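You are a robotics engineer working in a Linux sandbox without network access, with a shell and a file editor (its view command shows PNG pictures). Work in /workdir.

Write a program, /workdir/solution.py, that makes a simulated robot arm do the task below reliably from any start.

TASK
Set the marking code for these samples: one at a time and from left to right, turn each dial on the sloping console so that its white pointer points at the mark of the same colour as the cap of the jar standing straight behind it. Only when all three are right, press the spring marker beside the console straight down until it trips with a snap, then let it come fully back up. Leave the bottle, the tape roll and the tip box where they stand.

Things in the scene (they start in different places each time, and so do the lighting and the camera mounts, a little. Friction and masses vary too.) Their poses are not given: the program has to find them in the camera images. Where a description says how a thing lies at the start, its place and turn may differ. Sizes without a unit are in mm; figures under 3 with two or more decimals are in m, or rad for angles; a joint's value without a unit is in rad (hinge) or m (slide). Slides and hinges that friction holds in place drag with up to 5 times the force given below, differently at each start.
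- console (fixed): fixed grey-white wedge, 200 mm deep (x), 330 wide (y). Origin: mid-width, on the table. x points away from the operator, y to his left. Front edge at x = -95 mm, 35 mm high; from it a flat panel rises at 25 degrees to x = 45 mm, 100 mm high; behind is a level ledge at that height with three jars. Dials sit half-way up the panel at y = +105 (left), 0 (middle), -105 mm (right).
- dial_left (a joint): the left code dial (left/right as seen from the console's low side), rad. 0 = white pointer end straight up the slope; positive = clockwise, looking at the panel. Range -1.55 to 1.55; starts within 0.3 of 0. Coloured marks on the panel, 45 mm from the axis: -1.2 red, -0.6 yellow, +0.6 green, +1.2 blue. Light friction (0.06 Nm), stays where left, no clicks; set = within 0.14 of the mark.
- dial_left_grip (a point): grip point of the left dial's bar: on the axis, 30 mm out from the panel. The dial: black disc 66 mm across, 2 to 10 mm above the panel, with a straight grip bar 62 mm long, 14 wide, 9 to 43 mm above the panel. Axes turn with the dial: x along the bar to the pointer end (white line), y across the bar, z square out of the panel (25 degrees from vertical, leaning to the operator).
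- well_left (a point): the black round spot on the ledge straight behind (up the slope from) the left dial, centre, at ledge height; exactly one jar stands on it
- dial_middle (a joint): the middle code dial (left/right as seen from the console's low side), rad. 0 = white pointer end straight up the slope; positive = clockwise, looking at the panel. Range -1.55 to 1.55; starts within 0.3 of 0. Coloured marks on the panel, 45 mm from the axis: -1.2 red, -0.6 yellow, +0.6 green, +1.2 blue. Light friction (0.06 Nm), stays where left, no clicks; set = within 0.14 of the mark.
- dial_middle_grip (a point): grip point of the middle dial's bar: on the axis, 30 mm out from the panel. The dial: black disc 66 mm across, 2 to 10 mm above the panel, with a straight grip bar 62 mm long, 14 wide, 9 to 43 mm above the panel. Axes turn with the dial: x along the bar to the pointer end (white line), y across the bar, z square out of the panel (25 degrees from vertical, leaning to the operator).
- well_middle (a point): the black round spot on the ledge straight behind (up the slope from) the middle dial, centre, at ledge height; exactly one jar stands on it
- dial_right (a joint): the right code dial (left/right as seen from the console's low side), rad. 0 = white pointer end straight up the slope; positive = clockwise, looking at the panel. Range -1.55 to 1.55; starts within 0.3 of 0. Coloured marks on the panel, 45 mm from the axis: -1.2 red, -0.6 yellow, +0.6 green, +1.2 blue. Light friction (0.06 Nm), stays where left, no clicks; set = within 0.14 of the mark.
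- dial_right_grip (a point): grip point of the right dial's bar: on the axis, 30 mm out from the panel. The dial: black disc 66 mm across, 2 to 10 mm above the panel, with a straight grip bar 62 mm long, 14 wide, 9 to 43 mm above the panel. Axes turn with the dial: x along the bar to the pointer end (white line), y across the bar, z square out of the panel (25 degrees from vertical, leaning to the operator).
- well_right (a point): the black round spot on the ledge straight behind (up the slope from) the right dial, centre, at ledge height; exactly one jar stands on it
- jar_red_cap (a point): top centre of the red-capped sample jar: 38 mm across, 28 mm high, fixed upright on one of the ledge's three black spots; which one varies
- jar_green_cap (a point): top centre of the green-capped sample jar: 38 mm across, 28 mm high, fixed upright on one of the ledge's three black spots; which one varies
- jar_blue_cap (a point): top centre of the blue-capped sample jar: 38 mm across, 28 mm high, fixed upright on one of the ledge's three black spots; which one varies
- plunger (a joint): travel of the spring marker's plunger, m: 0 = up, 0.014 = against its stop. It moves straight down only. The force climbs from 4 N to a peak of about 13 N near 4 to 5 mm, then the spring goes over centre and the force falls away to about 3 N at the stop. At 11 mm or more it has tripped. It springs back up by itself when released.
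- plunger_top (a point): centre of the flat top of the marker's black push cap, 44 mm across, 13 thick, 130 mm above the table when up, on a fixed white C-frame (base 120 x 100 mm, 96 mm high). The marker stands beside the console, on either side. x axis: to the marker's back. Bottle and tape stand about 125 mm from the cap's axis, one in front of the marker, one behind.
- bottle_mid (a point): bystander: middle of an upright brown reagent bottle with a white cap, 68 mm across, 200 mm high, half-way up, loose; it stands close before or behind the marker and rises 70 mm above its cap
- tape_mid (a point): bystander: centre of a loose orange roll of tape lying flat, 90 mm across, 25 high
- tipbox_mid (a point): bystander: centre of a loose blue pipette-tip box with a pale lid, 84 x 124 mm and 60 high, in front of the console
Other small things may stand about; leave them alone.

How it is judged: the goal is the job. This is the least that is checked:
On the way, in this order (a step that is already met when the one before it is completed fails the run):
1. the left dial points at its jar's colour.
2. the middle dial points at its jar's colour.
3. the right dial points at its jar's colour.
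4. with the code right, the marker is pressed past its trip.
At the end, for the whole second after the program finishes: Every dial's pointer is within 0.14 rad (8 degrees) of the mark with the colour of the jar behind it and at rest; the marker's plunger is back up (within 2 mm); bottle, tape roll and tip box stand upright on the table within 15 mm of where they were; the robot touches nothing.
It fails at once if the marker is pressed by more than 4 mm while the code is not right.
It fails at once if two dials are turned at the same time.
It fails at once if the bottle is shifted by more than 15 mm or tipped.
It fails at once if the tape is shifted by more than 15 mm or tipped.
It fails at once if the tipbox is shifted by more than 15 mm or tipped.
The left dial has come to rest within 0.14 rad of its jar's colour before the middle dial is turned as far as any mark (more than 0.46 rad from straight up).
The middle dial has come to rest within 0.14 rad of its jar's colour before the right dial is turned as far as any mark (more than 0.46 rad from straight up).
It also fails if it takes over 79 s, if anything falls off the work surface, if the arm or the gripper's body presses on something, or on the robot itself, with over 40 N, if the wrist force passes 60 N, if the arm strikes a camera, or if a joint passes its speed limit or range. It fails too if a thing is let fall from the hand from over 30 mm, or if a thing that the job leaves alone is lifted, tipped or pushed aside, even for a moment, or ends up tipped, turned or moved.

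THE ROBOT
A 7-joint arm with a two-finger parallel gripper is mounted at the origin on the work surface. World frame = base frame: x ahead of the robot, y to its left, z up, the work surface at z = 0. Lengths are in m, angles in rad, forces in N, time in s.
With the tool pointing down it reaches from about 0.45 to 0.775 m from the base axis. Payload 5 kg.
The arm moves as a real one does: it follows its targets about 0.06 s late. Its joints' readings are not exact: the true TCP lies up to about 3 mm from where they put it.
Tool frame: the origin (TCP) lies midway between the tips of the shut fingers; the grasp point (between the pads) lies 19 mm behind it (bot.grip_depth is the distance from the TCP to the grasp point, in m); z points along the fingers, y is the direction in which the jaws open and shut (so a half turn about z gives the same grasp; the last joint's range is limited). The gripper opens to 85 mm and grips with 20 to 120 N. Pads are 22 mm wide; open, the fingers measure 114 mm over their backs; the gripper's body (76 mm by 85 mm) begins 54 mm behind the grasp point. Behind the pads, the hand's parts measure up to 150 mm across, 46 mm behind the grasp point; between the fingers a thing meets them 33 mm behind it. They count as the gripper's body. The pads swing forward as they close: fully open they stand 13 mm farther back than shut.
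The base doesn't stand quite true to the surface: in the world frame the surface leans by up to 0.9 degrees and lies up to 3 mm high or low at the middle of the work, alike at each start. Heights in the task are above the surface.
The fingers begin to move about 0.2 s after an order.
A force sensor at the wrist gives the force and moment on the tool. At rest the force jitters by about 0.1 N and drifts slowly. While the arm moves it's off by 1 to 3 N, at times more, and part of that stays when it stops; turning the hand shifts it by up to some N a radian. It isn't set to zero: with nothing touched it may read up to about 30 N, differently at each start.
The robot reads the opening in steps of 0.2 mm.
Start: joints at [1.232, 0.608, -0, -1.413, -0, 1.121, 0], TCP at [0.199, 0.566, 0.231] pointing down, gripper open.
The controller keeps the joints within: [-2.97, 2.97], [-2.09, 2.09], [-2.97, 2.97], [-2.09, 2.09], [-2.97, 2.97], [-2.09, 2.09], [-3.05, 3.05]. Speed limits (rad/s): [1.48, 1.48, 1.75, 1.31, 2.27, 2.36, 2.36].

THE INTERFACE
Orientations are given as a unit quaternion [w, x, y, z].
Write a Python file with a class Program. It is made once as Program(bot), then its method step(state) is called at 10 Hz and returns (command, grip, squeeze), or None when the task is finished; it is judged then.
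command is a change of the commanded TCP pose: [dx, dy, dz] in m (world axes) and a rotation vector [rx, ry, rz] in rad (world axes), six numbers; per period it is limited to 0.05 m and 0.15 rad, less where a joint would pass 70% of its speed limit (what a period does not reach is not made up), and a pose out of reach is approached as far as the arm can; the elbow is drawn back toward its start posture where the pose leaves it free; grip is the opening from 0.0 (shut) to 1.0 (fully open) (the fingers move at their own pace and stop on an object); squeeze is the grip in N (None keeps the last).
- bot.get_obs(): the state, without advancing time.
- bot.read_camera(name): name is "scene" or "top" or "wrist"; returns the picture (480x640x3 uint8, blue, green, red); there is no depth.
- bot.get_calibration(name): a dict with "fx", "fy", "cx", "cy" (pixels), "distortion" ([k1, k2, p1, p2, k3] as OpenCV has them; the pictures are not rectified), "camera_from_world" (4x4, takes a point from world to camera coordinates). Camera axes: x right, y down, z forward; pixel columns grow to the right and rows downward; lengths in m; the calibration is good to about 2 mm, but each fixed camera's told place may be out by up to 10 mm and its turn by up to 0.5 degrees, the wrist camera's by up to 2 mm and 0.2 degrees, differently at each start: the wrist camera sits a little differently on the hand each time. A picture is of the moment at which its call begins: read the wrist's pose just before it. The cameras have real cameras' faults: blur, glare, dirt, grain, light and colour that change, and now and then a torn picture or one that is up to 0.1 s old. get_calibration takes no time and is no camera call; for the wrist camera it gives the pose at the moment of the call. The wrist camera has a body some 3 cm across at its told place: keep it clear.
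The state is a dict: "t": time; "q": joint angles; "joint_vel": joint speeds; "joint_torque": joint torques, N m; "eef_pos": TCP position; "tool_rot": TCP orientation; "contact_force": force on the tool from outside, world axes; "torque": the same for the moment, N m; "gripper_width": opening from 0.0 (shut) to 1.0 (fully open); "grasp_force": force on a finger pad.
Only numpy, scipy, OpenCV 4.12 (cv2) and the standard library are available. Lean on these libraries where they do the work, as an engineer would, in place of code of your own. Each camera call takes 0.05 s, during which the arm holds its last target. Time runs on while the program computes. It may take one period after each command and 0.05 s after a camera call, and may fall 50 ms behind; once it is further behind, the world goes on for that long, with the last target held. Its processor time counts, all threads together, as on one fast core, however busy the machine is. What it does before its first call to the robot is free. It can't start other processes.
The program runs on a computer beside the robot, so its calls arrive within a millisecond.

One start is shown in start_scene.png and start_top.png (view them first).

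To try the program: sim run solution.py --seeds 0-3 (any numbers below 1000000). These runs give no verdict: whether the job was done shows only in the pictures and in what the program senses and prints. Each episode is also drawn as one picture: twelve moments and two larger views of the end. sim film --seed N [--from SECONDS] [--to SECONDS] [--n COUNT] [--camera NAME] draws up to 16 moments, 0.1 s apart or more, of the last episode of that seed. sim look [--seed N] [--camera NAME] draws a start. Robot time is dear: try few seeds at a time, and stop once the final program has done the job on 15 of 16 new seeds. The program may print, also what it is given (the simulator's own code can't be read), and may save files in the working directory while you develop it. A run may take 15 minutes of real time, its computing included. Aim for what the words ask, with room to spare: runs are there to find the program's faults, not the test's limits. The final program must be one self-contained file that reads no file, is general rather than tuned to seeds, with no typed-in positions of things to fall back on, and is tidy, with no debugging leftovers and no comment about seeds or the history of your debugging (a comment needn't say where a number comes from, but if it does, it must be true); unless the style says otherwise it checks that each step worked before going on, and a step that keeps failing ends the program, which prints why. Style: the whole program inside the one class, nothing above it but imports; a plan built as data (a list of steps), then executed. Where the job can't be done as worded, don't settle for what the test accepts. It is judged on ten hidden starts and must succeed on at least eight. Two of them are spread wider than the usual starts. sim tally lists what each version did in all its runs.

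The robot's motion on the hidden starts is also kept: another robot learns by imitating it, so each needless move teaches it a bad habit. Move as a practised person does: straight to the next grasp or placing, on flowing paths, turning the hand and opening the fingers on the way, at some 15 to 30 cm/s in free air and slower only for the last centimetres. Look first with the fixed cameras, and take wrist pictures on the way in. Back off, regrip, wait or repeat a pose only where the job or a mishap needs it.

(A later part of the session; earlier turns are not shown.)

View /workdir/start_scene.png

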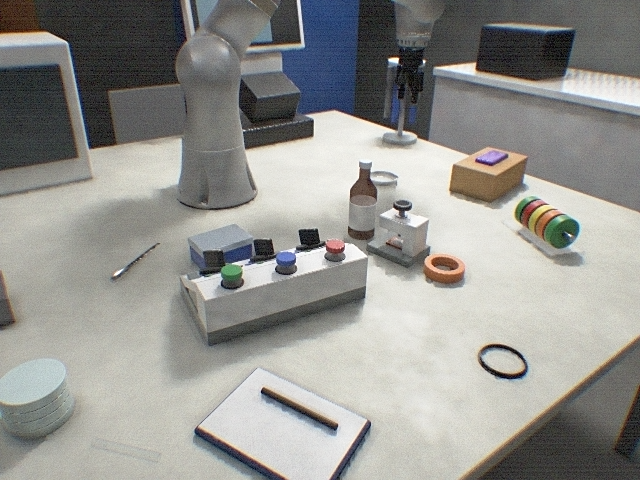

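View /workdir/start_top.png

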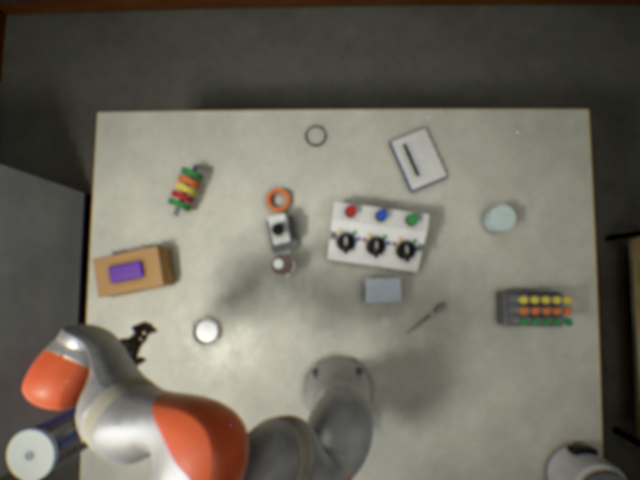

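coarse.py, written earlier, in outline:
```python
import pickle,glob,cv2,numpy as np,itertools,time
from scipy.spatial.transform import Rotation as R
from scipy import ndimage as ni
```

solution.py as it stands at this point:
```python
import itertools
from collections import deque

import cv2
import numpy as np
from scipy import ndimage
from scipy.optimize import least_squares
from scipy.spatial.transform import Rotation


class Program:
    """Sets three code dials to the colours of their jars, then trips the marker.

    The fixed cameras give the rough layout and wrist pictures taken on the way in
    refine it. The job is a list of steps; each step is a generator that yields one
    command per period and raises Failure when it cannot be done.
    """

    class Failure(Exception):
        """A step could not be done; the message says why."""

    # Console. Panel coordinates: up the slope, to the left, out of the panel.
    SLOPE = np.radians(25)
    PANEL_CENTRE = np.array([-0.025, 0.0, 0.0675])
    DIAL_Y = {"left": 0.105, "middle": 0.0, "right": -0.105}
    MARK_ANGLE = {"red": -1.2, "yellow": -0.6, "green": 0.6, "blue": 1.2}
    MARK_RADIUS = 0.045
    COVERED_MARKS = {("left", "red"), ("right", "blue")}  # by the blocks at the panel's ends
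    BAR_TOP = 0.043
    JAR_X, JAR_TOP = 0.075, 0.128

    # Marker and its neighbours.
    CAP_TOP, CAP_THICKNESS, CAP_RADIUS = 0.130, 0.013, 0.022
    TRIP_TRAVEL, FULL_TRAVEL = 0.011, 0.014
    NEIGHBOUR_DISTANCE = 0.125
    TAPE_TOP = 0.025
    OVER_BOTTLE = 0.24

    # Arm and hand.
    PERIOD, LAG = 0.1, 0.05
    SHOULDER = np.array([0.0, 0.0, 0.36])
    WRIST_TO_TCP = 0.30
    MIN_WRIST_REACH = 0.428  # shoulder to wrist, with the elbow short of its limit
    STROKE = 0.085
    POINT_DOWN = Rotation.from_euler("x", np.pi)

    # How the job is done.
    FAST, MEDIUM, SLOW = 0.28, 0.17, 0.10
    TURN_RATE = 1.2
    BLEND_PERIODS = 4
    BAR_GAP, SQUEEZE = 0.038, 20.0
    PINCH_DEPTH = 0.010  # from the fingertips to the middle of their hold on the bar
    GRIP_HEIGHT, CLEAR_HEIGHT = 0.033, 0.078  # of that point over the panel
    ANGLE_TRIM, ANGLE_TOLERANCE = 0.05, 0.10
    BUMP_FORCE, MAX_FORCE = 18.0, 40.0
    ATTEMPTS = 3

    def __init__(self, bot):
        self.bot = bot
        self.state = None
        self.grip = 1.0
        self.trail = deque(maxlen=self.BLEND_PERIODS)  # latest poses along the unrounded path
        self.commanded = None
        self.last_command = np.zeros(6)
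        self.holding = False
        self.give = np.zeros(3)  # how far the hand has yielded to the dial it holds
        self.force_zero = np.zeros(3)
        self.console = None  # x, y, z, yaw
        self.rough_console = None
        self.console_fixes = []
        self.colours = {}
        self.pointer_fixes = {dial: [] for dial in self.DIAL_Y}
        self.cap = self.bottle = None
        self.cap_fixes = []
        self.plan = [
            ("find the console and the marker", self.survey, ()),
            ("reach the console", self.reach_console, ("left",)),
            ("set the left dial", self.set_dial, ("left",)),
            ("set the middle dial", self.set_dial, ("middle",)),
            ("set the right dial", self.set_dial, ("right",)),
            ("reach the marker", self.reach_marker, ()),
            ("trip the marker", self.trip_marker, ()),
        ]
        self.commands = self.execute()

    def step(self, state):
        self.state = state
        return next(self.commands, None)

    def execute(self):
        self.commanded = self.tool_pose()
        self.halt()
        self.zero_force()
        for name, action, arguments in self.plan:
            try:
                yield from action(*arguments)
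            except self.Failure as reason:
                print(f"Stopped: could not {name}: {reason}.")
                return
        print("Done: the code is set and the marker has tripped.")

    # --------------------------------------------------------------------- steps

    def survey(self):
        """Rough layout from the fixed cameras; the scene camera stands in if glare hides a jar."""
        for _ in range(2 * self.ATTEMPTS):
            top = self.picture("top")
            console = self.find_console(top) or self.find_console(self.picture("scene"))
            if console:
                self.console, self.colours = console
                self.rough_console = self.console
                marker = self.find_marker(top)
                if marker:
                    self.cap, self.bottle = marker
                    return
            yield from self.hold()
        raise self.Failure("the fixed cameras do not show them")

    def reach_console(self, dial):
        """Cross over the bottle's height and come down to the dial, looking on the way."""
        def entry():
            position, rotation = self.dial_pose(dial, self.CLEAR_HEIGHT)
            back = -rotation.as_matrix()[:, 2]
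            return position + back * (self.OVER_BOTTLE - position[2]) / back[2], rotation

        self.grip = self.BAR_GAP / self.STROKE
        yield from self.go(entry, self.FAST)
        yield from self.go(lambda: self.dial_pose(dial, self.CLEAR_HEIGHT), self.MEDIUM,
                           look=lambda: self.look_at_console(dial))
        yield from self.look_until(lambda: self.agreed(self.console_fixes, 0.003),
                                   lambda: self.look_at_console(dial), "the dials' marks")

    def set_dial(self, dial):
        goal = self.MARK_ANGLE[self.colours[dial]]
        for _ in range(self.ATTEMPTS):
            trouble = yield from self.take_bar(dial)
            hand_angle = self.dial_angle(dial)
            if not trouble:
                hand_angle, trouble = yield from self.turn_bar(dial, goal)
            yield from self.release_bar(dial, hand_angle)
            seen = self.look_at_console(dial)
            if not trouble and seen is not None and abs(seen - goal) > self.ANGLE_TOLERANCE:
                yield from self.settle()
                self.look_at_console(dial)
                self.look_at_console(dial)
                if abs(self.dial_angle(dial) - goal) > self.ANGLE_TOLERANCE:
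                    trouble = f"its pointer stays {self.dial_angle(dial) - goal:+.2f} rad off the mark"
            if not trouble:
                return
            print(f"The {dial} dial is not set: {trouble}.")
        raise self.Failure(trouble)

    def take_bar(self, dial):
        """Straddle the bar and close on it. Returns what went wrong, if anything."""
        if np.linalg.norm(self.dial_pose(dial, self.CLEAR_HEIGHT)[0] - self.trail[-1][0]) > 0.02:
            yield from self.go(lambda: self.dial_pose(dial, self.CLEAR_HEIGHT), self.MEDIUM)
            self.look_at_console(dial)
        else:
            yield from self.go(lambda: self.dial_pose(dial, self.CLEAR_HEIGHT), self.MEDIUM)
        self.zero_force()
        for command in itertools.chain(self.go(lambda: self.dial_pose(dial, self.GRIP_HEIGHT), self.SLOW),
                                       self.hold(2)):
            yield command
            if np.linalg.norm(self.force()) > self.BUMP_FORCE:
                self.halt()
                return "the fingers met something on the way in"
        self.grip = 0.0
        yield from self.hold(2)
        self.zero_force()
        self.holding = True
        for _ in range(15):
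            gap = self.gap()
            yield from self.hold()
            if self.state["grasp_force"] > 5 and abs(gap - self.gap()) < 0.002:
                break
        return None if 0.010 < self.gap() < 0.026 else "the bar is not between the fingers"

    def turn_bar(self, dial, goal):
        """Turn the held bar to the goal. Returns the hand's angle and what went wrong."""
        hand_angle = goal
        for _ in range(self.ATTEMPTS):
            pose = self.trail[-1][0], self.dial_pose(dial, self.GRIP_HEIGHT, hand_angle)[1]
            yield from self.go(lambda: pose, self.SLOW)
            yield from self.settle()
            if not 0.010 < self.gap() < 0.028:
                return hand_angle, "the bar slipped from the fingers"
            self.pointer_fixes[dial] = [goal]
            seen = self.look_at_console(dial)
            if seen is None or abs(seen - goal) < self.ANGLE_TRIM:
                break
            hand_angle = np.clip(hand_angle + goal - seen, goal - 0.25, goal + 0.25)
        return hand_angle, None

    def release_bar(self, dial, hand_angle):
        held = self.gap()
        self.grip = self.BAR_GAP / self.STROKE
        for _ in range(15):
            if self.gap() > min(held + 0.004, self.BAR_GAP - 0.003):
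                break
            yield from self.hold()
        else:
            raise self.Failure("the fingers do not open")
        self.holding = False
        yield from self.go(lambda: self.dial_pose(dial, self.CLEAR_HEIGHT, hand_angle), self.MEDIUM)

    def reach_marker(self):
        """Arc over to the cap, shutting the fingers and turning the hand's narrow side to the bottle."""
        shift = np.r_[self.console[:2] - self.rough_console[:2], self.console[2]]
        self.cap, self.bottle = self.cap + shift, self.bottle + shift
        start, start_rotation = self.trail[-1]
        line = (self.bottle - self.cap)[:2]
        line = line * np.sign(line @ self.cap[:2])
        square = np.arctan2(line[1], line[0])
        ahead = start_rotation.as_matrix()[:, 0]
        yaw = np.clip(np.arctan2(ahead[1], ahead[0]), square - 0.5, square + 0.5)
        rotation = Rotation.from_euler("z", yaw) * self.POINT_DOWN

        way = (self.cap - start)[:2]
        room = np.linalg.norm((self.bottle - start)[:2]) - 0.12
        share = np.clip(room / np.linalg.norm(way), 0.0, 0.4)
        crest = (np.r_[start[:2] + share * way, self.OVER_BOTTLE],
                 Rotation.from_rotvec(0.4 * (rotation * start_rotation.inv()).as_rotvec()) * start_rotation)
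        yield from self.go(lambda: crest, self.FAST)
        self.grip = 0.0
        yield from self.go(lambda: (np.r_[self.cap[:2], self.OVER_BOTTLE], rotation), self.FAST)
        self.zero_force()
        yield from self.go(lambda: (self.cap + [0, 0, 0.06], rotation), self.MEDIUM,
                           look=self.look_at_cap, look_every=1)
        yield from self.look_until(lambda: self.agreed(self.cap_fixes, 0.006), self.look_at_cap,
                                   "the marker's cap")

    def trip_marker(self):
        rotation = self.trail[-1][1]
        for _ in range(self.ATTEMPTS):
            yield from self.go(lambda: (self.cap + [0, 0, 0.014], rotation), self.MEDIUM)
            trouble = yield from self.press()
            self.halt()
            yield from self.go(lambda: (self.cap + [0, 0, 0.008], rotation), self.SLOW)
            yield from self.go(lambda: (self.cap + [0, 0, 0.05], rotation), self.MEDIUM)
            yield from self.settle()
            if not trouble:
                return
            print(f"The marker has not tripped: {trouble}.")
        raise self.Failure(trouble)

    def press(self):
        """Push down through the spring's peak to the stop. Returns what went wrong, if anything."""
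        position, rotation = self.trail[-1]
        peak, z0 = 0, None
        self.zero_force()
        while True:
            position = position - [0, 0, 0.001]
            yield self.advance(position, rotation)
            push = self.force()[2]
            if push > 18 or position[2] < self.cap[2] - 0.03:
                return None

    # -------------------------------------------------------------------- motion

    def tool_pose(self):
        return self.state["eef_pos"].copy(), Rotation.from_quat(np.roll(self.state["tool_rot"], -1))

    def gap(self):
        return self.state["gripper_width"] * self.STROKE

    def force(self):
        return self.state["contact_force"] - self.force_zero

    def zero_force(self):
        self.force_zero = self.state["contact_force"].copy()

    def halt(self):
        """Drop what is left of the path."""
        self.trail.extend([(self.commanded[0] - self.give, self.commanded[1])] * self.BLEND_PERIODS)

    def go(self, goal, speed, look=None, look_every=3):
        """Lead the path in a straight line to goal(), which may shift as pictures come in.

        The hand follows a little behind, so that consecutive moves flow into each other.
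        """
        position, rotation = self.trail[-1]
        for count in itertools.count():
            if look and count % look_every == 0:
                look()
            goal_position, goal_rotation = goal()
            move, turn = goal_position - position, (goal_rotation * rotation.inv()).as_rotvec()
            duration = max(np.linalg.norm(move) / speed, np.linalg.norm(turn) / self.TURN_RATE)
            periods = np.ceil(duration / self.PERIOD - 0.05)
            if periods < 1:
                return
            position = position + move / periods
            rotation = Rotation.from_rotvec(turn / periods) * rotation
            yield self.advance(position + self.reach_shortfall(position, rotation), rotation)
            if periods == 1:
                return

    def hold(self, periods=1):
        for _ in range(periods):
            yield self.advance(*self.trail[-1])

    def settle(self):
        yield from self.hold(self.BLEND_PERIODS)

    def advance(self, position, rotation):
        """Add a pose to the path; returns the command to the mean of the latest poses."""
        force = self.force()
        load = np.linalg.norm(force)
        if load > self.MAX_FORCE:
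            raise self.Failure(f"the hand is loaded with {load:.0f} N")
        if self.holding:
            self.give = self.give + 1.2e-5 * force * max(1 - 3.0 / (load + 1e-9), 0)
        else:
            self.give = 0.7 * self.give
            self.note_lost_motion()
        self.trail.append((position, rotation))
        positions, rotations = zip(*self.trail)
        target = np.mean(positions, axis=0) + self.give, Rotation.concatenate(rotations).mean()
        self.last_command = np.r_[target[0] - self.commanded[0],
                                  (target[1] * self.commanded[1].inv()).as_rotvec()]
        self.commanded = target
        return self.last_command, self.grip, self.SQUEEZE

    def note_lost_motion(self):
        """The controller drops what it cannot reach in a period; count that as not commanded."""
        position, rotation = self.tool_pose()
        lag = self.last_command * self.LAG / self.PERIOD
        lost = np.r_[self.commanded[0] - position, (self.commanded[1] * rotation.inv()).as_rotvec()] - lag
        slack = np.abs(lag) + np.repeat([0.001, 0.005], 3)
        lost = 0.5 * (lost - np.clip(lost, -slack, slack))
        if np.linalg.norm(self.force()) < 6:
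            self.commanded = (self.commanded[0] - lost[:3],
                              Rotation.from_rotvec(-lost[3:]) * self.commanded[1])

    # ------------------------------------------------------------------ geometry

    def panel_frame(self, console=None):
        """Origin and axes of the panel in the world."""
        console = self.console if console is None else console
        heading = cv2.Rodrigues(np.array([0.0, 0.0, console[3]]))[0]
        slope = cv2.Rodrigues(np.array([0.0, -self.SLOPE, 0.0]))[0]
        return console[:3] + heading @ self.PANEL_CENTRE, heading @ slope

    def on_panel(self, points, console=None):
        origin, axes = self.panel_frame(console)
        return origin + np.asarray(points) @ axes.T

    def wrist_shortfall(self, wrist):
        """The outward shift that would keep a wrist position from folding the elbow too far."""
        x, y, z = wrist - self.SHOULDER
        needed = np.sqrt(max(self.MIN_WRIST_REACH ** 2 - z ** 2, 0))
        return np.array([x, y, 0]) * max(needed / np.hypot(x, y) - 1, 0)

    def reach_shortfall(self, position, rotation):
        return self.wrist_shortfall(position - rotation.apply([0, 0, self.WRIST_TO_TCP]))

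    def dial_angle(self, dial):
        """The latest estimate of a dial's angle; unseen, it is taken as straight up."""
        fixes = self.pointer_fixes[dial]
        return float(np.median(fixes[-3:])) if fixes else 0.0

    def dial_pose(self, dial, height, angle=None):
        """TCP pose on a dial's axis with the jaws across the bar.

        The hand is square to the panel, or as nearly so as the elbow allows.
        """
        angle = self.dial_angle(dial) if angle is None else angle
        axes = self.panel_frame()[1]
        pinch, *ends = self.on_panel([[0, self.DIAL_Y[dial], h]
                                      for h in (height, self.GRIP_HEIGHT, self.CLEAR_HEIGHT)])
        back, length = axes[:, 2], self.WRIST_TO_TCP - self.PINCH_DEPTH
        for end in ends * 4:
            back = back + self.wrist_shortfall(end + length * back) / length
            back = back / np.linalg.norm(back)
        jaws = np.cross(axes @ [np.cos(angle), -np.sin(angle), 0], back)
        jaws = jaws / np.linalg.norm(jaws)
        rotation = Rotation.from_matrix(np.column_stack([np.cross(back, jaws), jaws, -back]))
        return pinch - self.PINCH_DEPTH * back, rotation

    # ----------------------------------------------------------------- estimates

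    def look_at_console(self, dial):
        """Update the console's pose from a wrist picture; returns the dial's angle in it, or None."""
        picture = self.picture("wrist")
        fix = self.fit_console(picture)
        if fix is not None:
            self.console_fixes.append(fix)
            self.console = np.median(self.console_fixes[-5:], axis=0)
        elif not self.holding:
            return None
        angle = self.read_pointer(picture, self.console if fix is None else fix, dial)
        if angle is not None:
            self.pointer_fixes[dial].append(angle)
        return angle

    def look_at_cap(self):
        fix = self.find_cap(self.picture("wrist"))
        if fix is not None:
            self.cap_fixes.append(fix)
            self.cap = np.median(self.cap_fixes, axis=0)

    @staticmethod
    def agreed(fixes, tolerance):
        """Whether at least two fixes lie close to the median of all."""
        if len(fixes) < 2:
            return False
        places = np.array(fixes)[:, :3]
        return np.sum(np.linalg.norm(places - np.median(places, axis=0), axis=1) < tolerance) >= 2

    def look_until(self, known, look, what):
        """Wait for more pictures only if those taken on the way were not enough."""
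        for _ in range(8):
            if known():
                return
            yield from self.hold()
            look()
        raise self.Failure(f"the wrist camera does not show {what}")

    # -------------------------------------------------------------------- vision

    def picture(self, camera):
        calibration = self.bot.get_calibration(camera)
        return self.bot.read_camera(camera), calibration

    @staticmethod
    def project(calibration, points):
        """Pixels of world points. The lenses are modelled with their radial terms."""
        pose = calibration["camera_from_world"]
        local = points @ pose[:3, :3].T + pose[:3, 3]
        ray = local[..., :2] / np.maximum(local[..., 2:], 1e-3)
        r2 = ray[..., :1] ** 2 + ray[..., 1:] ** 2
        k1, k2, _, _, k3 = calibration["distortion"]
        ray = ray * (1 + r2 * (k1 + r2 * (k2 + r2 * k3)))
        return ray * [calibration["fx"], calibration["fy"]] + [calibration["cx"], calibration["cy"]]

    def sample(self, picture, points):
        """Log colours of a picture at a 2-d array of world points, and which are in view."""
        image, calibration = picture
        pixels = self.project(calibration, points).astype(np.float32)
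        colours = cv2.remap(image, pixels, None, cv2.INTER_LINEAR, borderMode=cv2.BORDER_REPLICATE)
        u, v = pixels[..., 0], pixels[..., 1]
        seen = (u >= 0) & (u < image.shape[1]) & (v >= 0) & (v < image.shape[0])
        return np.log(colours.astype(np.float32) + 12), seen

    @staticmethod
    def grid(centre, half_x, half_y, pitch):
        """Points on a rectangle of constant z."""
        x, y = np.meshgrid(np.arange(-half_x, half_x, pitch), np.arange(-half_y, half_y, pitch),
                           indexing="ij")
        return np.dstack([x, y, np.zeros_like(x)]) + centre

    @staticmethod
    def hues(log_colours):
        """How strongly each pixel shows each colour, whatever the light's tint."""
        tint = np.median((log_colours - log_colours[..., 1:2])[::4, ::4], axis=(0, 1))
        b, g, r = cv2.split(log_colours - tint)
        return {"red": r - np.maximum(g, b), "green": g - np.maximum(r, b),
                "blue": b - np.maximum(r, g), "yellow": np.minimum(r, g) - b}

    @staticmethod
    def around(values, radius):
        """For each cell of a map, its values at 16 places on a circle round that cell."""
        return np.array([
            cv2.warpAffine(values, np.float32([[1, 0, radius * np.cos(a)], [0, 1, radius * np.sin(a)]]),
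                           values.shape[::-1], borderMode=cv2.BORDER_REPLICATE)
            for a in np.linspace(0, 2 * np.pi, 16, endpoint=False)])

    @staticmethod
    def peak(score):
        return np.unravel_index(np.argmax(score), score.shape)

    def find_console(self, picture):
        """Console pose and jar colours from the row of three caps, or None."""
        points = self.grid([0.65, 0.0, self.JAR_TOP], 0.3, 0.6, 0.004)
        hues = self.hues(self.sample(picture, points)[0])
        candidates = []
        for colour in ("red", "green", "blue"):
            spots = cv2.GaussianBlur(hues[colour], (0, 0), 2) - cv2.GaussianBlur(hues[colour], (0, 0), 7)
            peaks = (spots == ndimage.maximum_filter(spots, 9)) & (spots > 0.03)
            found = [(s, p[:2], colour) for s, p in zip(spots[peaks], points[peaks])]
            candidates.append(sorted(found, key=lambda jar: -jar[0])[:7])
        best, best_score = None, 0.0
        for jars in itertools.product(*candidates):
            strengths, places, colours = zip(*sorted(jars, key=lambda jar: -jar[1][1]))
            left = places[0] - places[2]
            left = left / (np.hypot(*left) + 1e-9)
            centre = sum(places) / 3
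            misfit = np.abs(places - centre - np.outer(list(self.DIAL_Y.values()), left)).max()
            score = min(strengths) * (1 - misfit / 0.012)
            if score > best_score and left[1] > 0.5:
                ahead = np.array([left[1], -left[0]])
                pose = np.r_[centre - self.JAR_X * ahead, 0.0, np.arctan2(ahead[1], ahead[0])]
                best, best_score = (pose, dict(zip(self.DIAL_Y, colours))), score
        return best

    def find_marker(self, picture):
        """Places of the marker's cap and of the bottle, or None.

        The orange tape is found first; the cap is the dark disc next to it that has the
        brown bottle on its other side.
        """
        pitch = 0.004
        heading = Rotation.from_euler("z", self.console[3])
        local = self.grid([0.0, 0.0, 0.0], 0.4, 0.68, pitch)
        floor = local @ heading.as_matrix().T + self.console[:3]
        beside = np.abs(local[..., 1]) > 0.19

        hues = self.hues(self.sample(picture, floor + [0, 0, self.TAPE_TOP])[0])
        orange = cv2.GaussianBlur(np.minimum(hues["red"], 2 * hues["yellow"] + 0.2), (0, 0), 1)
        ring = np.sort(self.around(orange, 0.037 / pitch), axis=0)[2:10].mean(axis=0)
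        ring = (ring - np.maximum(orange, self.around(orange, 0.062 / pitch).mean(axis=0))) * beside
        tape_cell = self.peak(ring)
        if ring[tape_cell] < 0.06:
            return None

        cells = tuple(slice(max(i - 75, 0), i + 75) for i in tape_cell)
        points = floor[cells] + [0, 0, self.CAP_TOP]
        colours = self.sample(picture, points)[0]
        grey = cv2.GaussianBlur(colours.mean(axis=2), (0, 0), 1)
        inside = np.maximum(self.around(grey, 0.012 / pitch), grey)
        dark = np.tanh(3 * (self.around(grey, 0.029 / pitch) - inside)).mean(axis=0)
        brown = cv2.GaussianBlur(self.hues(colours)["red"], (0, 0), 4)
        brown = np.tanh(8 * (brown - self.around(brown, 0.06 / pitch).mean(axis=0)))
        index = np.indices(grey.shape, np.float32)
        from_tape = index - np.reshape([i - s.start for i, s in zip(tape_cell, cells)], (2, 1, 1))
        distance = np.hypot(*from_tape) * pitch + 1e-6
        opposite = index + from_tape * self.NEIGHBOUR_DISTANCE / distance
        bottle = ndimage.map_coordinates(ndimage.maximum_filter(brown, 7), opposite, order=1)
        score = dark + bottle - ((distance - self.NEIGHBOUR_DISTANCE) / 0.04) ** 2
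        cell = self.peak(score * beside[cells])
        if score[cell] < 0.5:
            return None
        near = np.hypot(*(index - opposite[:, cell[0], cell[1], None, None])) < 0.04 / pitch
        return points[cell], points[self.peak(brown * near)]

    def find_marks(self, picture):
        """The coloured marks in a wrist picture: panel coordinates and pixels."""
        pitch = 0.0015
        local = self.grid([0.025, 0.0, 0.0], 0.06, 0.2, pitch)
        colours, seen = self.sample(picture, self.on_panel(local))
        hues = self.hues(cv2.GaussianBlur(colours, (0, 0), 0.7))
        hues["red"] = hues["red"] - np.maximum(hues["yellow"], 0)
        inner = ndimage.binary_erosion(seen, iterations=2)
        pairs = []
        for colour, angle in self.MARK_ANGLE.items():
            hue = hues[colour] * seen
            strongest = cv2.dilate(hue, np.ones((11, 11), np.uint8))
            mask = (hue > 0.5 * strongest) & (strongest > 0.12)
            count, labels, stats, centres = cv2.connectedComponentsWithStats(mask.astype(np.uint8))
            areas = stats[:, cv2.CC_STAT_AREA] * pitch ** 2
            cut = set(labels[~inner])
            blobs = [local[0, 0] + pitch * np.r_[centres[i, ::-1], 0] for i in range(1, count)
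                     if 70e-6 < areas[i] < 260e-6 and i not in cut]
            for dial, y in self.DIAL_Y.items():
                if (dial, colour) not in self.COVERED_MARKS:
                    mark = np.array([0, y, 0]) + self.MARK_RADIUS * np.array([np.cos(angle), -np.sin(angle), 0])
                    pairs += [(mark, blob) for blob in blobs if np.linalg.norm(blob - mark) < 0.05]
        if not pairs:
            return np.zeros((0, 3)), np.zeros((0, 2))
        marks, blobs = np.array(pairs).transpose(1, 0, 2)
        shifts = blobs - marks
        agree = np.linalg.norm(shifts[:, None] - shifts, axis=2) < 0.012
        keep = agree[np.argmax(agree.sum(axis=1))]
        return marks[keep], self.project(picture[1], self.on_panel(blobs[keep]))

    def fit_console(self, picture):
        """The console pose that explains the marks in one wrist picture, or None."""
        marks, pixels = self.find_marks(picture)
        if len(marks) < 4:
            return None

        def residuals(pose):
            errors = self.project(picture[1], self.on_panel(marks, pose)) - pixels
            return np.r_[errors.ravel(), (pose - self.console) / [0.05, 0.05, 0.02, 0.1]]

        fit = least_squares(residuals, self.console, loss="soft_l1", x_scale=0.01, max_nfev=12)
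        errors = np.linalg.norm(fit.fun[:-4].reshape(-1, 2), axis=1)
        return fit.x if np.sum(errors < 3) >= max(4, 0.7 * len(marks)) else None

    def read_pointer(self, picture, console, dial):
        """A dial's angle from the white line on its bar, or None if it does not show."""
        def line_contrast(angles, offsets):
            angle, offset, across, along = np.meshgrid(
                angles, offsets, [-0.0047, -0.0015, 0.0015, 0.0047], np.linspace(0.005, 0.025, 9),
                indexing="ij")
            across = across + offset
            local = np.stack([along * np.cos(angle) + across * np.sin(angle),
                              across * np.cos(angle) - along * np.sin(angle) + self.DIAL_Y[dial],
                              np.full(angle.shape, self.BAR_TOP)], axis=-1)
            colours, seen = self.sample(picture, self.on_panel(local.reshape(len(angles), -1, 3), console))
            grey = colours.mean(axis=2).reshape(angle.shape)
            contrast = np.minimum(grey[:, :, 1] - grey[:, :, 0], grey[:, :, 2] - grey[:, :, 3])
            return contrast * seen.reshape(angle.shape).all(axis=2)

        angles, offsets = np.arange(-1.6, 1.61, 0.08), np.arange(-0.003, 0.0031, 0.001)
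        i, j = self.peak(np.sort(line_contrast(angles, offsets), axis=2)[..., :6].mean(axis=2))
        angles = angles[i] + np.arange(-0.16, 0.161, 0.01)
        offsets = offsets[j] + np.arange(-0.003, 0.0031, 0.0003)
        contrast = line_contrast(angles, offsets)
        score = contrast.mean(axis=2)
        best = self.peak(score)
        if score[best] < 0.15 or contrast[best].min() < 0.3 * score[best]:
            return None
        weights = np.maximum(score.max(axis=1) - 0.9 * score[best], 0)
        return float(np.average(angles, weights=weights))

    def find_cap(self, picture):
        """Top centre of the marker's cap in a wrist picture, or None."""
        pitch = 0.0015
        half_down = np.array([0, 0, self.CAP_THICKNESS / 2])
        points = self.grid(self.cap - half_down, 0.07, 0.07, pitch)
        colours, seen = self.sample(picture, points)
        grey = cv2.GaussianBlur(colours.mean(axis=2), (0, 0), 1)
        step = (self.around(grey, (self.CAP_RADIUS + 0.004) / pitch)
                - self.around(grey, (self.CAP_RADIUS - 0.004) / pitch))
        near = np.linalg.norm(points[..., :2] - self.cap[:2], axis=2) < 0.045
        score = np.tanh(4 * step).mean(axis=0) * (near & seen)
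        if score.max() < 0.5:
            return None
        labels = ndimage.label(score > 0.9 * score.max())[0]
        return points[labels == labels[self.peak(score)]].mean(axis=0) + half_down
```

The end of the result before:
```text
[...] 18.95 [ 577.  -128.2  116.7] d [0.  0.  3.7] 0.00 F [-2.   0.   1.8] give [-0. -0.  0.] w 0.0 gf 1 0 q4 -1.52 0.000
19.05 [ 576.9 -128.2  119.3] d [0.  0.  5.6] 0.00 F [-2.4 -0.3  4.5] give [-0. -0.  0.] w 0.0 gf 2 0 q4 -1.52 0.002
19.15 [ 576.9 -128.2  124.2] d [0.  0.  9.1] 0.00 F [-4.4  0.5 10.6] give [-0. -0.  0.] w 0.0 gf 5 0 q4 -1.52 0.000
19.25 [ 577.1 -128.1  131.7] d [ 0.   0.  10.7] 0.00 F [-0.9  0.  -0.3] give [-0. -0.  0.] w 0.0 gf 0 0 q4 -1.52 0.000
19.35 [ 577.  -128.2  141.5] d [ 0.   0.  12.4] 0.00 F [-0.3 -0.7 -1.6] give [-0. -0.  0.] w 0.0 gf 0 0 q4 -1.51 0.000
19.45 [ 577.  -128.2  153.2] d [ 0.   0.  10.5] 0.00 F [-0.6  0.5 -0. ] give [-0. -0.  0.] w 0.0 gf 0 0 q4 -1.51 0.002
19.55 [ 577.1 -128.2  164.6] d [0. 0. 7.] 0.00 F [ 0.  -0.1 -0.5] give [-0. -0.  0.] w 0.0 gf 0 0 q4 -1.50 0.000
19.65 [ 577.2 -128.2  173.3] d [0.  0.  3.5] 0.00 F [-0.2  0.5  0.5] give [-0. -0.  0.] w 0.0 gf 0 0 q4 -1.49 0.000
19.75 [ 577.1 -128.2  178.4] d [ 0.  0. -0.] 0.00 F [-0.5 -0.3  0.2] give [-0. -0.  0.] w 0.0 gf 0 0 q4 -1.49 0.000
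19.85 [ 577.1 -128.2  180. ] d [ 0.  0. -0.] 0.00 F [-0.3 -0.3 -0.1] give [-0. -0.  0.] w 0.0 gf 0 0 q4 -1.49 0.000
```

```bash
cd /workdir; cat > t3.py <<'E'
from coarse import *
from solution import Program
P=Program.__new__(Program);ims=[]
for d in D:
  st=d['state'];Rt=R.from_quat(st['tool_rot'],scalar_first=True)
  out=[]
  for im in d['wrist'][0][:2]:
    pic=(im,d['wrist'][1]);e=[]
    for side in (1,-1):
        g=P.grid([0,side*.0425,-.013],.006,.006,.0002)
        c=P.sample(pic,st['eef_pos']+g@Rt.as_matrix().T)[0].mean(2).mean(0)
        gr=-side*ni.gaussian_filter1d(np.exp(c),2,order=1)/np.exp(c).max();k=gr.argmax();e+=[(g[0,k,1]-side*.0425)*1e3,gr[k]*10]
    out+=[e[0],e[2],(e[0]+e[2])/2,min(e[1],e[3])]
  print(np.round(out,2))
  im=im.copy()
  for s in (1,-1):
    for x in (-.011,0,.011): cv2.circle(im,tuple(proj(pic[1],st['eef_pos']+Rt.apply([x,s*.0425,-.013])).round().astype(int)),1,(0,0,255),-1)
  ims.append(im[280:400,160:560])
cv2.imwrite('m.png',np.vstack([np.hstack(ims[i:i+4]) for i in range(0,20,4)]))
d=pickle.load(open(sorted(glob.glob('data/run*'))[-1],'rb'))
ims=[p[1][0] for p in d['PICS'] if p[0]=='wrist'][3:12]
cv2.imwrite('m2.png',np.vstack([np.hstack(ims[i:i+3]) for i in range(0,9,3)]))
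E
python3 t3.py
```

View /workdir/m.png

View /workdir/m2.png

```text
[-0.4  -1.4  -0.9   0.78 -0.4  -1.2  -0.8   0.78]
[-2.4  -3.   -2.7   0.64 -2.4  -3.   -2.7   0.64]
[-1.8  -1.4  -1.6   0.89 -1.8  -1.4  -1.6   0.89]
[-0.8  -1.8  -1.3   0.69 -0.8  -1.8  -1.3   0.69]
[-0.8  -1.2  -1.    0.74 -0.8  -1.2  -1.    0.74]
[-0.   -1.4  -0.7   0.82 -0.   -1.4  -0.7   0.82]
[-1.2  -1.2  -1.2   0.77 -1.2  -1.2  -1.2   0.76]
[-1.6  -2.4  -2.    0.74 -1.6  -2.4  -2.    0.74]
[-1.8  -2.6  -2.2   0.31 -1.8  -2.6  -2.2   0.31]
[-0.2  -1.   -0.6   0.61 -0.2  -1.   -0.6   0.6 ]
[-2.8  -2.8  -2.8   0.91 -2.8  -2.8  -2.8   0.91]
[-1.   -1.2  -1.1   0.86 -1.   -1.2  -1.1   0.86]
[-0.8  -2.   -1.4   0.66 -0.8  -2.   -1.4   0.66]
[-0.4 -1.2 -0.8  0.7 -0.4 -1.2 -0.8  0.7]
[ 0.4  -1.   -0.3   0.86  0.4  -1.   -0.3   0.86]
[-2.4  -3.8  -3.1   0.77 -2.4  -3.8  -3.1   0.77]
[-1.   -2.2  -1.6   0.71 -1.   -2.2  -1.6   0.71]
[-0.2  -1.6  -0.9   0.68 -0.2  -1.6  -0.9   0.68]
[-1.   -2.4  -1.7   0.76 -1.   -2.4  -1.7   0.76]
[-2.4  -2.6  -2.5   0.74 -2.4  -2.6  -2.5   0.74]
```

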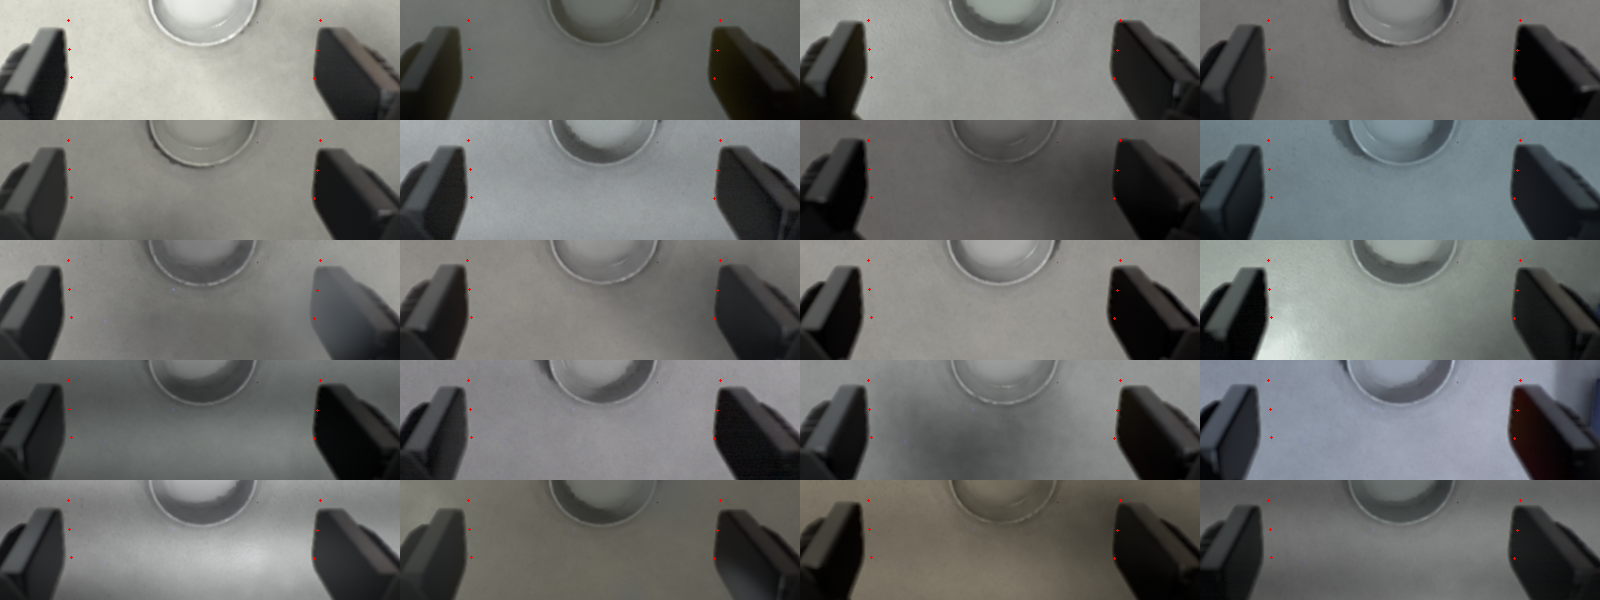

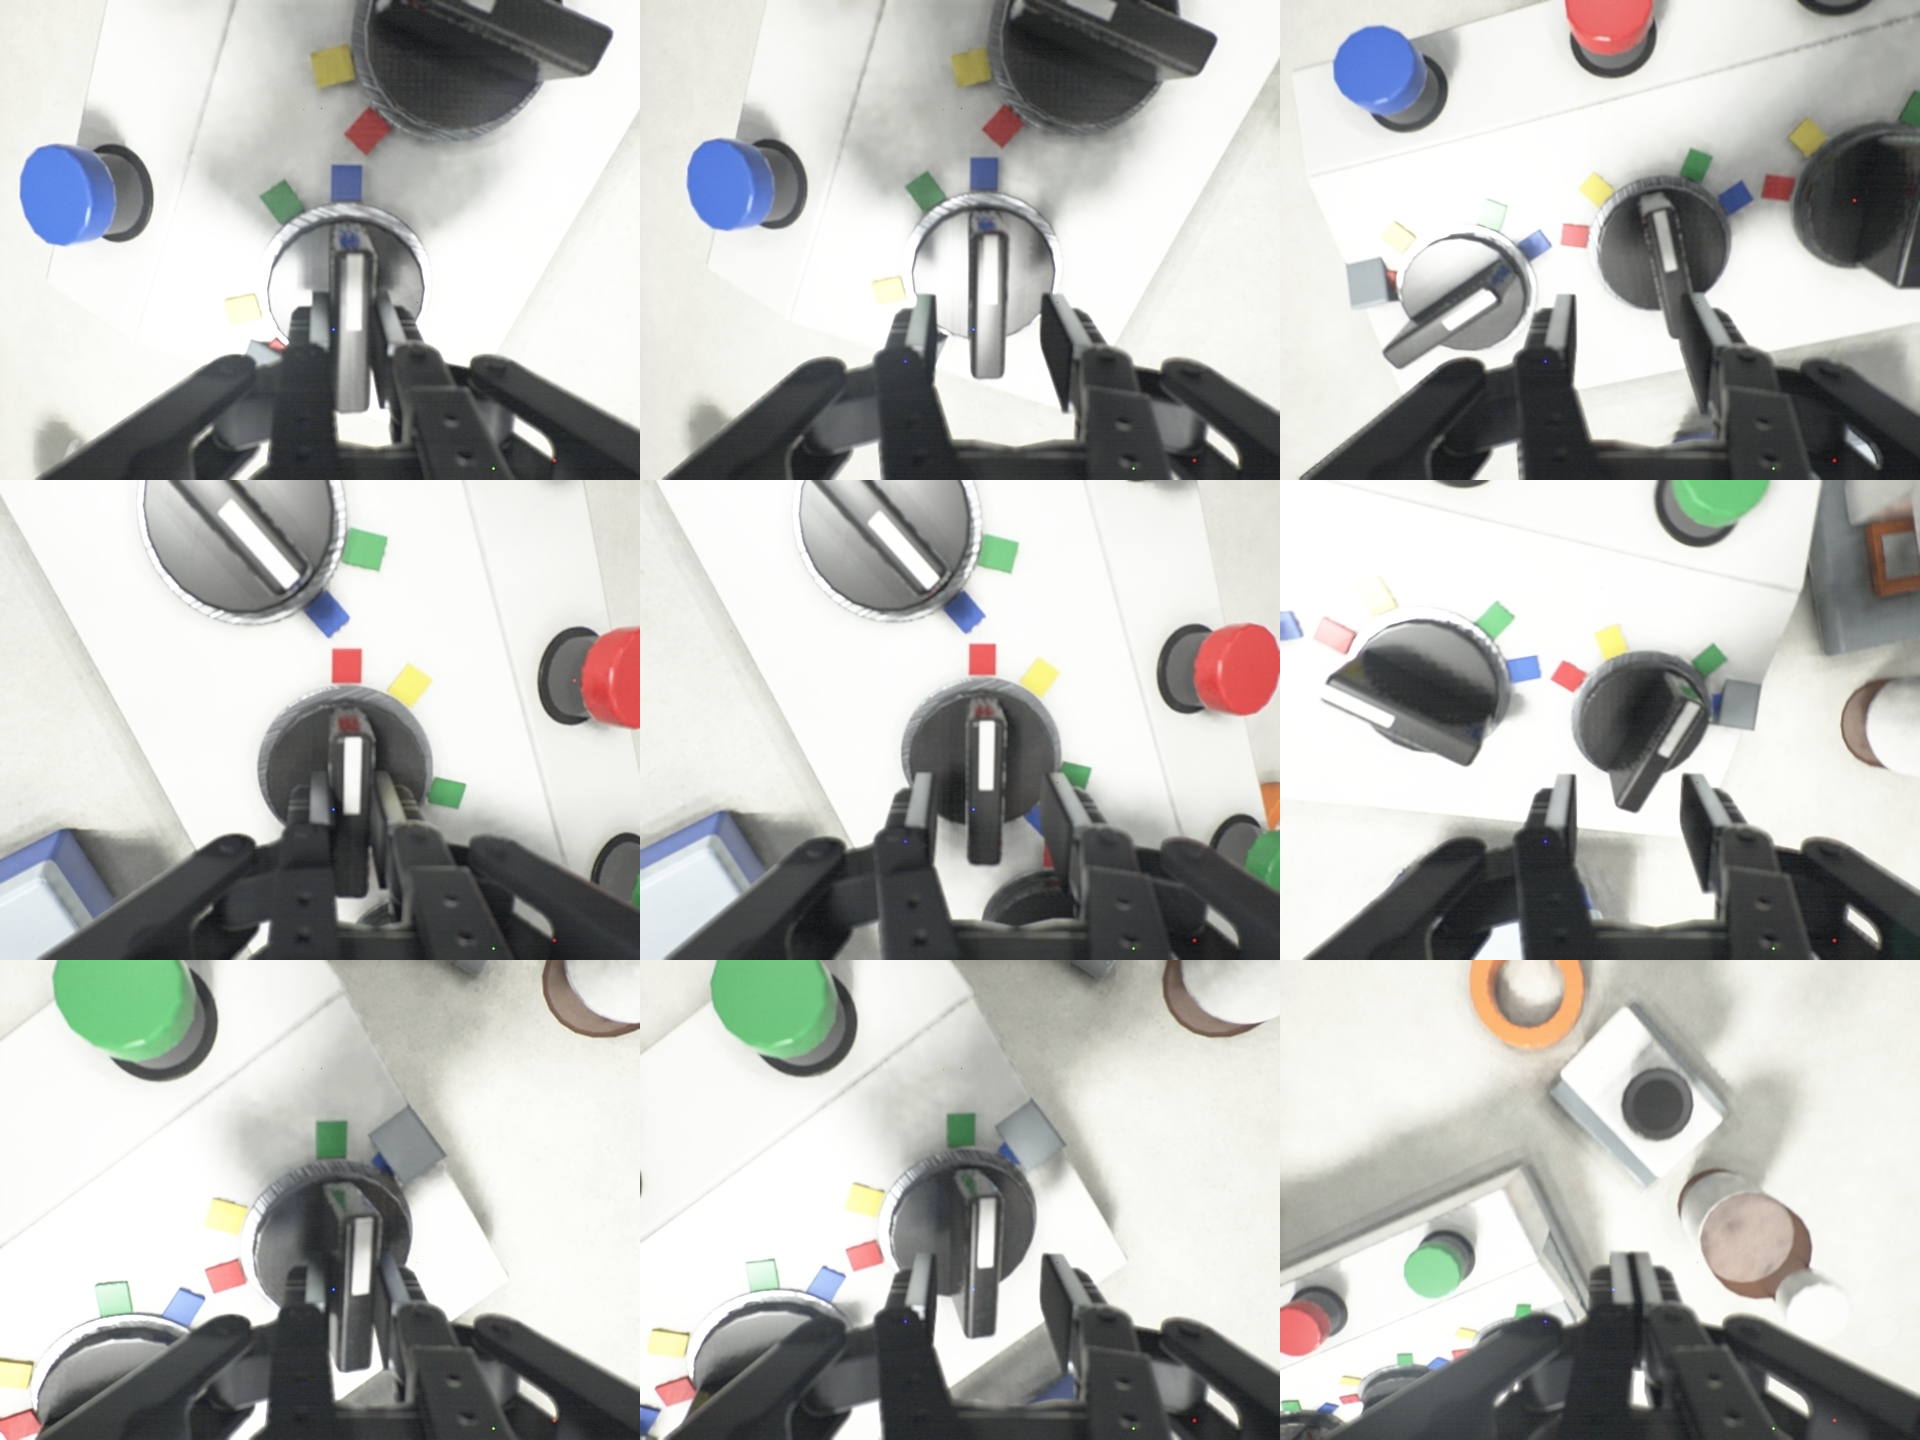

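```bash
cd /workdir; python3 - <<'E'
s=open('solution.py').read()
def rep(a,b):
    global s
    assert s.count(a)==1,a
    s=s.replace(a,b)
def block(a,b,new):
    global s
    i=s.index(a);j=s.index(b,i);s=s[:i]+new+s[j:]
rep('''the message says why."""
''','''the message says why."""

    class Snag(Failure):
        """A try went wrong in a way that another try may put right."""
''')
rep("    TRIP_TRAVEL, FULL_TRAVEL = 0.011, 0.014\n","    FULL_TRAVEL = 0.014\n")
rep("    STROKE = 0.085\n","    STROKE, OPEN_SETBACK = 0.085, 0.013\n")
rep("TURN_RATE = 1.2","TURN_RATE = 1.3")
rep("    BUMP_FORCE, MAX_FORCE = 18.0, 40.0\n","""    BUMP_FORCE, MAX_FORCE = 18.0, 45.0
    GIVE_ACROSS, GIVE_ALONG = 4e-5, 1.2e-5  # m per N and period; the grip is softer across the jaws
    PRESS_SPEED, CREEP_SPEED = 0.02, 0.005
""")
rep("        self.console = None  # x","        self.camera_shift = 0.0  # sideways error of the wrist camera's told place\n        self.console = None  # x")
rep("        self.cap = self.bottle = None\n","        self.expected_angle = dict.fromkeys(self.DIAL_Y, 0.0)\n        self.cap = self.bottle = None\n")
block('            ("reach the console"','            ("reach the marker"','''            ("reach the left dial", self.reach_console, ("left",)),
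            ("set the left dial", self.set_dial, ("left",)),
            ("reach the middle dial", self.reach_dial, ("middle",)),
            ("set the middle dial", self.set_dial, ("middle",)),
            ("reach the right dial", self.reach_dial, ("right",)),
            ("set the right dial", self.set_dial, ("right",)),
''')
rep('''hides a jar."""
''','''hides a jar."""
        self.camera_shift = self.find_finger_offset(self.picture("wrist"))
''')
block("    def set_dial","    def reach_marker",'''    def reach_dial(self, dial):
        yield from self.go(lambda: self.dial_pose(dial, self.CLEAR_HEIGHT), self.MEDIUM)
        self.look_at_console(dial)

    def set_dial(self, dial):
        goal = self.MARK_ANGLE[self.colours[dial]]
        for _ in range(self.ATTEMPTS):
            try:
                yield from self.take_bar(dial)
                yield from self.turn_bar(dial, goal)
                yield from self.release_bar()
                yield from self.check_dial(dial, goal)
                return
            except self.Snag as snag:
                print(f"The {dial} dial is not set yet: {snag}.")
            self.halt()
            yield from self.release_bar(dial)
            yield from self.settle()
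            for _ in range(3):
                self.look_at_console(dial)
            yield from self.reach_dial(dial)
        raise self.Failure(f"{self.ATTEMPTS} tries went wrong")

    def take_bar(self, dial):
        """Straddle the bar and close on it; the fingers start as the hand arrives."""
        self.zero_force()
        descent = self.go(lambda: self.dial_pose(dial, self.GRIP_HEIGHT), self.SLOW)
        yield from self.guarded(itertools.chain(descent, self.hold(2)), self.BUMP_FORCE)
        self.grip = 0.0
        yield from self.guarded(self.hold(2), self.BUMP_FORCE)
        self.zero_force()
        self.holding = True
        for _ in range(15):
            gap = self.gap()
            yield from self.guarded(self.hold(), self.MAX_FORCE)
            if self.state["grasp_force"] > 5 and abs(gap - self.gap()) < 0.002:
                break
        self.check_hold()

    def check_hold(self):
        if not 0.010 < self.gap() < 0.027:
            raise self.Snag("the bar is not between the fingers")

    def turn_bar(self, dial, goal):
        """Turn the held bar to the goal, and trim it if a picture shows it off the mark."""
        hand_angle = goal
        for _ in range(self.ATTEMPTS):
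            self.pointer_fixes[dial], self.expected_angle[dial] = [], hand_angle
            pose = self.trail[-1][0], self.dial_pose(dial, self.GRIP_HEIGHT)[1]
            turn = itertools.chain(self.go(lambda: pose, self.SLOW), self.settle())
            yield from self.guarded(turn, self.MAX_FORCE)
            self.check_hold()
            seen = self.look_at_console(dial)
            if seen is None or abs(seen - goal) < self.ANGLE_TRIM:
                return
            hand_angle = np.clip(hand_angle + goal - seen, goal - 0.2, goal + 0.2)

    def release_bar(self, dial):
        """Open the fingers and draw them off along the dial's axis."""
        loose = min(self.gap() + 0.004, self.BAR_GAP - 0.003)
        self.grip = self.BAR_GAP / self.STROKE
        for _ in range(15):
            if self.gap() > loose:
                break
            yield from self.hold()
        else:
            raise self.Failure("the fingers do not open")
        self.holding = False
        clear = self.dial_pose(dial, self.CLEAR_HEIGHT)[0], self.trail[-1][1]
        yield from self.go(lambda: clear, self.MEDIUM)

    def check_dial(self, dial, goal):
        """Look at the released dial while leaving; stop for a second look only in doubt."""
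        def on_mark():
            return self.pointer_fixes[dial] and abs(self.dial_angle(dial) - goal) < self.ANGLE_TOLERANCE

        seen = self.look_at_console(dial)
        if on_mark() and (seen is None or abs(seen - goal) < self.ANGLE_TOLERANCE):
            return
        for _ in range(self.BLEND_PERIODS):
            yield from self.hold()
            self.look_at_console(dial)
        if not self.pointer_fixes[dial]:
            print(f"The {dial} pointer does not show; going by the angle of the hand that held it.")
        elif not on_mark():
            raise self.Snag(f"its pointer is {self.dial_angle(dial) - goal:+.2f} rad off the mark")

''')
rep("yield from self.release_bar()","yield from self.release_bar(dial)")
rep("look=self.look_at_cap, look_every=1)","look=self.look_at_cap, look_every=2)")
rep("self.cap + [0, 0, 0.06], rotation","self.cap + [0, 0, 0.05], rotation")
rep('''self.FAST)
        self.zero_force()
''','''self.FAST)
''')
block("    def trip_marker","    # -------------------------------------------------------------------- motion",'''    def trip_marker(self):
        rotation = self.trail[-1][1]

        def to_height(height, speed):
            return self.go(lambda: (self.cap + [0, 0, height], rotation), speed)

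        for _ in range(self.ATTEMPTS):
            tripped = False
            try:
                self.zero_force()
                yield from self.guarded(itertools.chain(to_height(0.013, self.MEDIUM),
                                                        to_height(0.007, self.PRESS_SPEED)), self.BUMP_FORCE)
                yield from self.press()
                tripped = True
            except self.Snag as snag:
                print(f"The marker has not tripped yet: {snag}.")
            self.halt()
            yield from to_height(0.003, self.SLOW / 2)
            yield from to_height(0.04, self.MEDIUM)
            yield from self.settle()
            if tripped:
                return
            self.look_at_cap()
        raise self.Failure(f"{self.ATTEMPTS} tries went wrong")

    def press(self):
        """Push through the spring's peak, then creep on until the plunger meets its stop."""
        position, rotation = self.trail[-1]
        touch, peak, valley = None, 0.0, np.inf
        while position[2] > self.cap[2] - 2 * self.FULL_TRAVEL:
            push, height = self.force()[2], self.state["eef_pos"][2]
            if touch is None and push > 4.0:
                touch = height
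            snapped = peak > 7.0 and valley < 0.65 * peak
            if snapped and push > valley + 3.0 and touch - height > 0.010:
                return
            if push > 25.0:
                raise self.Snag("the fingers met something solid before the snap")
            if push > peak:
                peak, valley = push, push
            valley = min(valley, push)
            near_stop = touch is not None and touch - position[2] > 0.009
            position = position - [0, 0, self.PERIOD * (self.CREEP_SPEED if near_stop else self.PRESS_SPEED)]
            yield self.advance(position, rotation)
        raise self.Snag("the fingers felt no snap and stop")

''')
rep('''    def hold(self, periods=1):''','''    def guarded(self, commands, limit):
        for command in commands:
            yield command
            load = np.linalg.norm(self.force())
            if load > limit:
                raise self.Snag(f"the hand met a force of {load:.0f} N")

    def hold(self, periods=1):''')
block('''        force = self.force()
        load =''','''        else:
            self.give = 0.7''','''        if self.holding:
            force = self.force()
            force = force * max(1 - 3.0 / (np.linalg.norm(force) + 1e-9), 0)
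            jaws = rotation.as_matrix()[:, 1]
            across = jaws * (force @ jaws)
            self.give = self.give + self.GIVE_ACROSS * across + self.GIVE_ALONG * (force - across)
''')
rep('''unseen, it is taken as straight up."""''','''unseen, the angle it is expected to have."""''')
rep("if fixes else 0.0","if fixes else self.expected_angle[dial]")
rep("def dial_pose(self, dial, height, angle=None):","def dial_pose(self, dial, height):")
rep("angle = self.dial_angle(dial) if angle is None else angle","angle = self.dial_angle(dial)")
block("        fix = self.fit_console(picture)","        if angle is not None",'''        fix, trusted = self.fit_console(picture)
        if trusted:
            self.console_fixes.append(fix)
            self.console = np.median(self.console_fixes[-5:], axis=0)
        angle = self.read_pointer(picture, fix, dial)
''')
rep('''in one wrist picture, or None."""
        marks, pixels = self.find_marks(picture)
        if len(marks) < 4:
            return None''','''in one wrist picture, and whether it fits well."""
        marks, pixels = self.find_marks(picture)
        if len(marks) < 4:
            return self.console, False''')
rep("return fit.x if np.sum(errors < 3) >= max(4, 0.7 * len(marks)) else None","return fit.x, np.sum(errors < 2.5) >= max(4, 0.7 * len(marks))")
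rep('''        calibration = self.bot.get_calibration(camera)
''','''        calibration = dict(self.bot.get_calibration(camera))
        if camera == "wrist":
            calibration["camera_from_world"] = np.array(calibration["camera_from_world"])
            calibration["camera_from_world"][0, 3] += self.camera_shift
''')
rep('''    def find_console(self''','''    def find_finger_offset(self, picture):
        """How far along the jaws the open fingertips appear from where they should; 0 if unclear."""
        position, rotation = self.tool_pose()
        offsets = []
        for side in (1, -1):
            inner_edge = np.array([0, side * self.gap() / 2, -self.OPEN_SETBACK])
            strip = self.grid(inner_edge, 0.005, 0.006, 0.0002)
            colours = self.sample(picture, position + strip @ rotation.as_matrix().T)[0]
            darkening = -side * ndimage.gaussian_filter1d(np.exp(colours.mean(axis=(0, 2))), 2, order=1)
            offsets.append(strip[0, np.argmax(darkening), 1] - inner_edge[1])
        return np.mean(offsets) if np.ptp(offsets) < 0.0025 else 0.0

    def find_console(self''')
open('solution.py','w').write(s)
E
sed -i "s/^            print('final angles'/            print('shift %.1f'%(s.camera_shift*1e3),'maxgf %.0f'%max(l['st']['grasp_force'] for l in s.L),'holdF %.0f'%max(np.linalg.norm(l['F'])*l['hold'] for l in s.L),'final angles'/" hooks.txt
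cat solution.py hooks.txt > dev.py; sim run dev.py --seeds 13-16
```

```text
seed 13: ran (21.85 s)
  peaks (forces smoothed over 0.04 s; joint_speed as a share of its limit): {'wrist_N': 14.96, 'joint_speed': 0.61}
  printed:
    Done: the code is set and the marker has tripped.
    data/run_1799216066938.pkl {'left': 'red', 'middle': 'green', 'right': 'blue'} [ 0.49  -0.14   0.002 -0.037]
    shift -0.3 maxgf 98 holdF 18 final angles [0.022, 0.003, -0.002] minq4 -2.048
seed 14: ran (21.95 s)
  peaks (forces smoothed over 0.04 s; joint_speed as a share of its limit): {'wrist_N': 17.97, 'joint_speed': 0.57}
  printed:
    Done: the code is set and the marker has tripped.
    data/run_1799216072413.pkl {'left': 'blue', 'middle': 'green', 'right': 'red'} [ 0.601 -0.167  0.003  0.22 ]
    shift -0.8 maxgf 24 holdF 8 final angles [-0.003, 0.002, -0.019] minq4 -2.048
seed 15: ran (20.45 s)
  peaks (forces smoothed over 0.04 s; joint_speed as a share of its limit): {'wrist_N': 13.7, 'joint_speed': 0.62}
  printed:
    Done: the code is set and the marker has tripped.
    data/run_1799216068390.pkl {'left': 'green', 'middle': 'red', 'right': 'blue'} [ 0.568  0.273  0.001 -0.18 ]
    shift -3.1 maxgf 25 holdF 16 final angles [-0.01, -0.011, -0.011] minq4 -2.047
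seed 16: ran (22.35 s)
  peaks (forces smoothed over 0.04 s; joint_speed as a share of its limit): {'wrist_N': 16.24, 'joint_speed': 0.61}
  printed:
    Done: the code is set and the marker has tripped.
    data/run_1799216072548.pkl {'left': 'red', 'middle': 'blue', 'right': 'green'} [ 0.497 -0.269  0.003 -0.007]
    shift -1.6 maxgf 49 holdF 14 final angles [-0.035, -0.014, -0.004] minq4 -2.050
seed 13 drawn, picture: /workdir/pics/film_30_13.png
seed 14 drawn, picture: /workdir/pics/film_30_14.png
seed 15 drawn, picture: /workdir/pics/film_30_15.png
seed 16 drawn, picture: /workdir/pics/film_30_16.png
4 run
```

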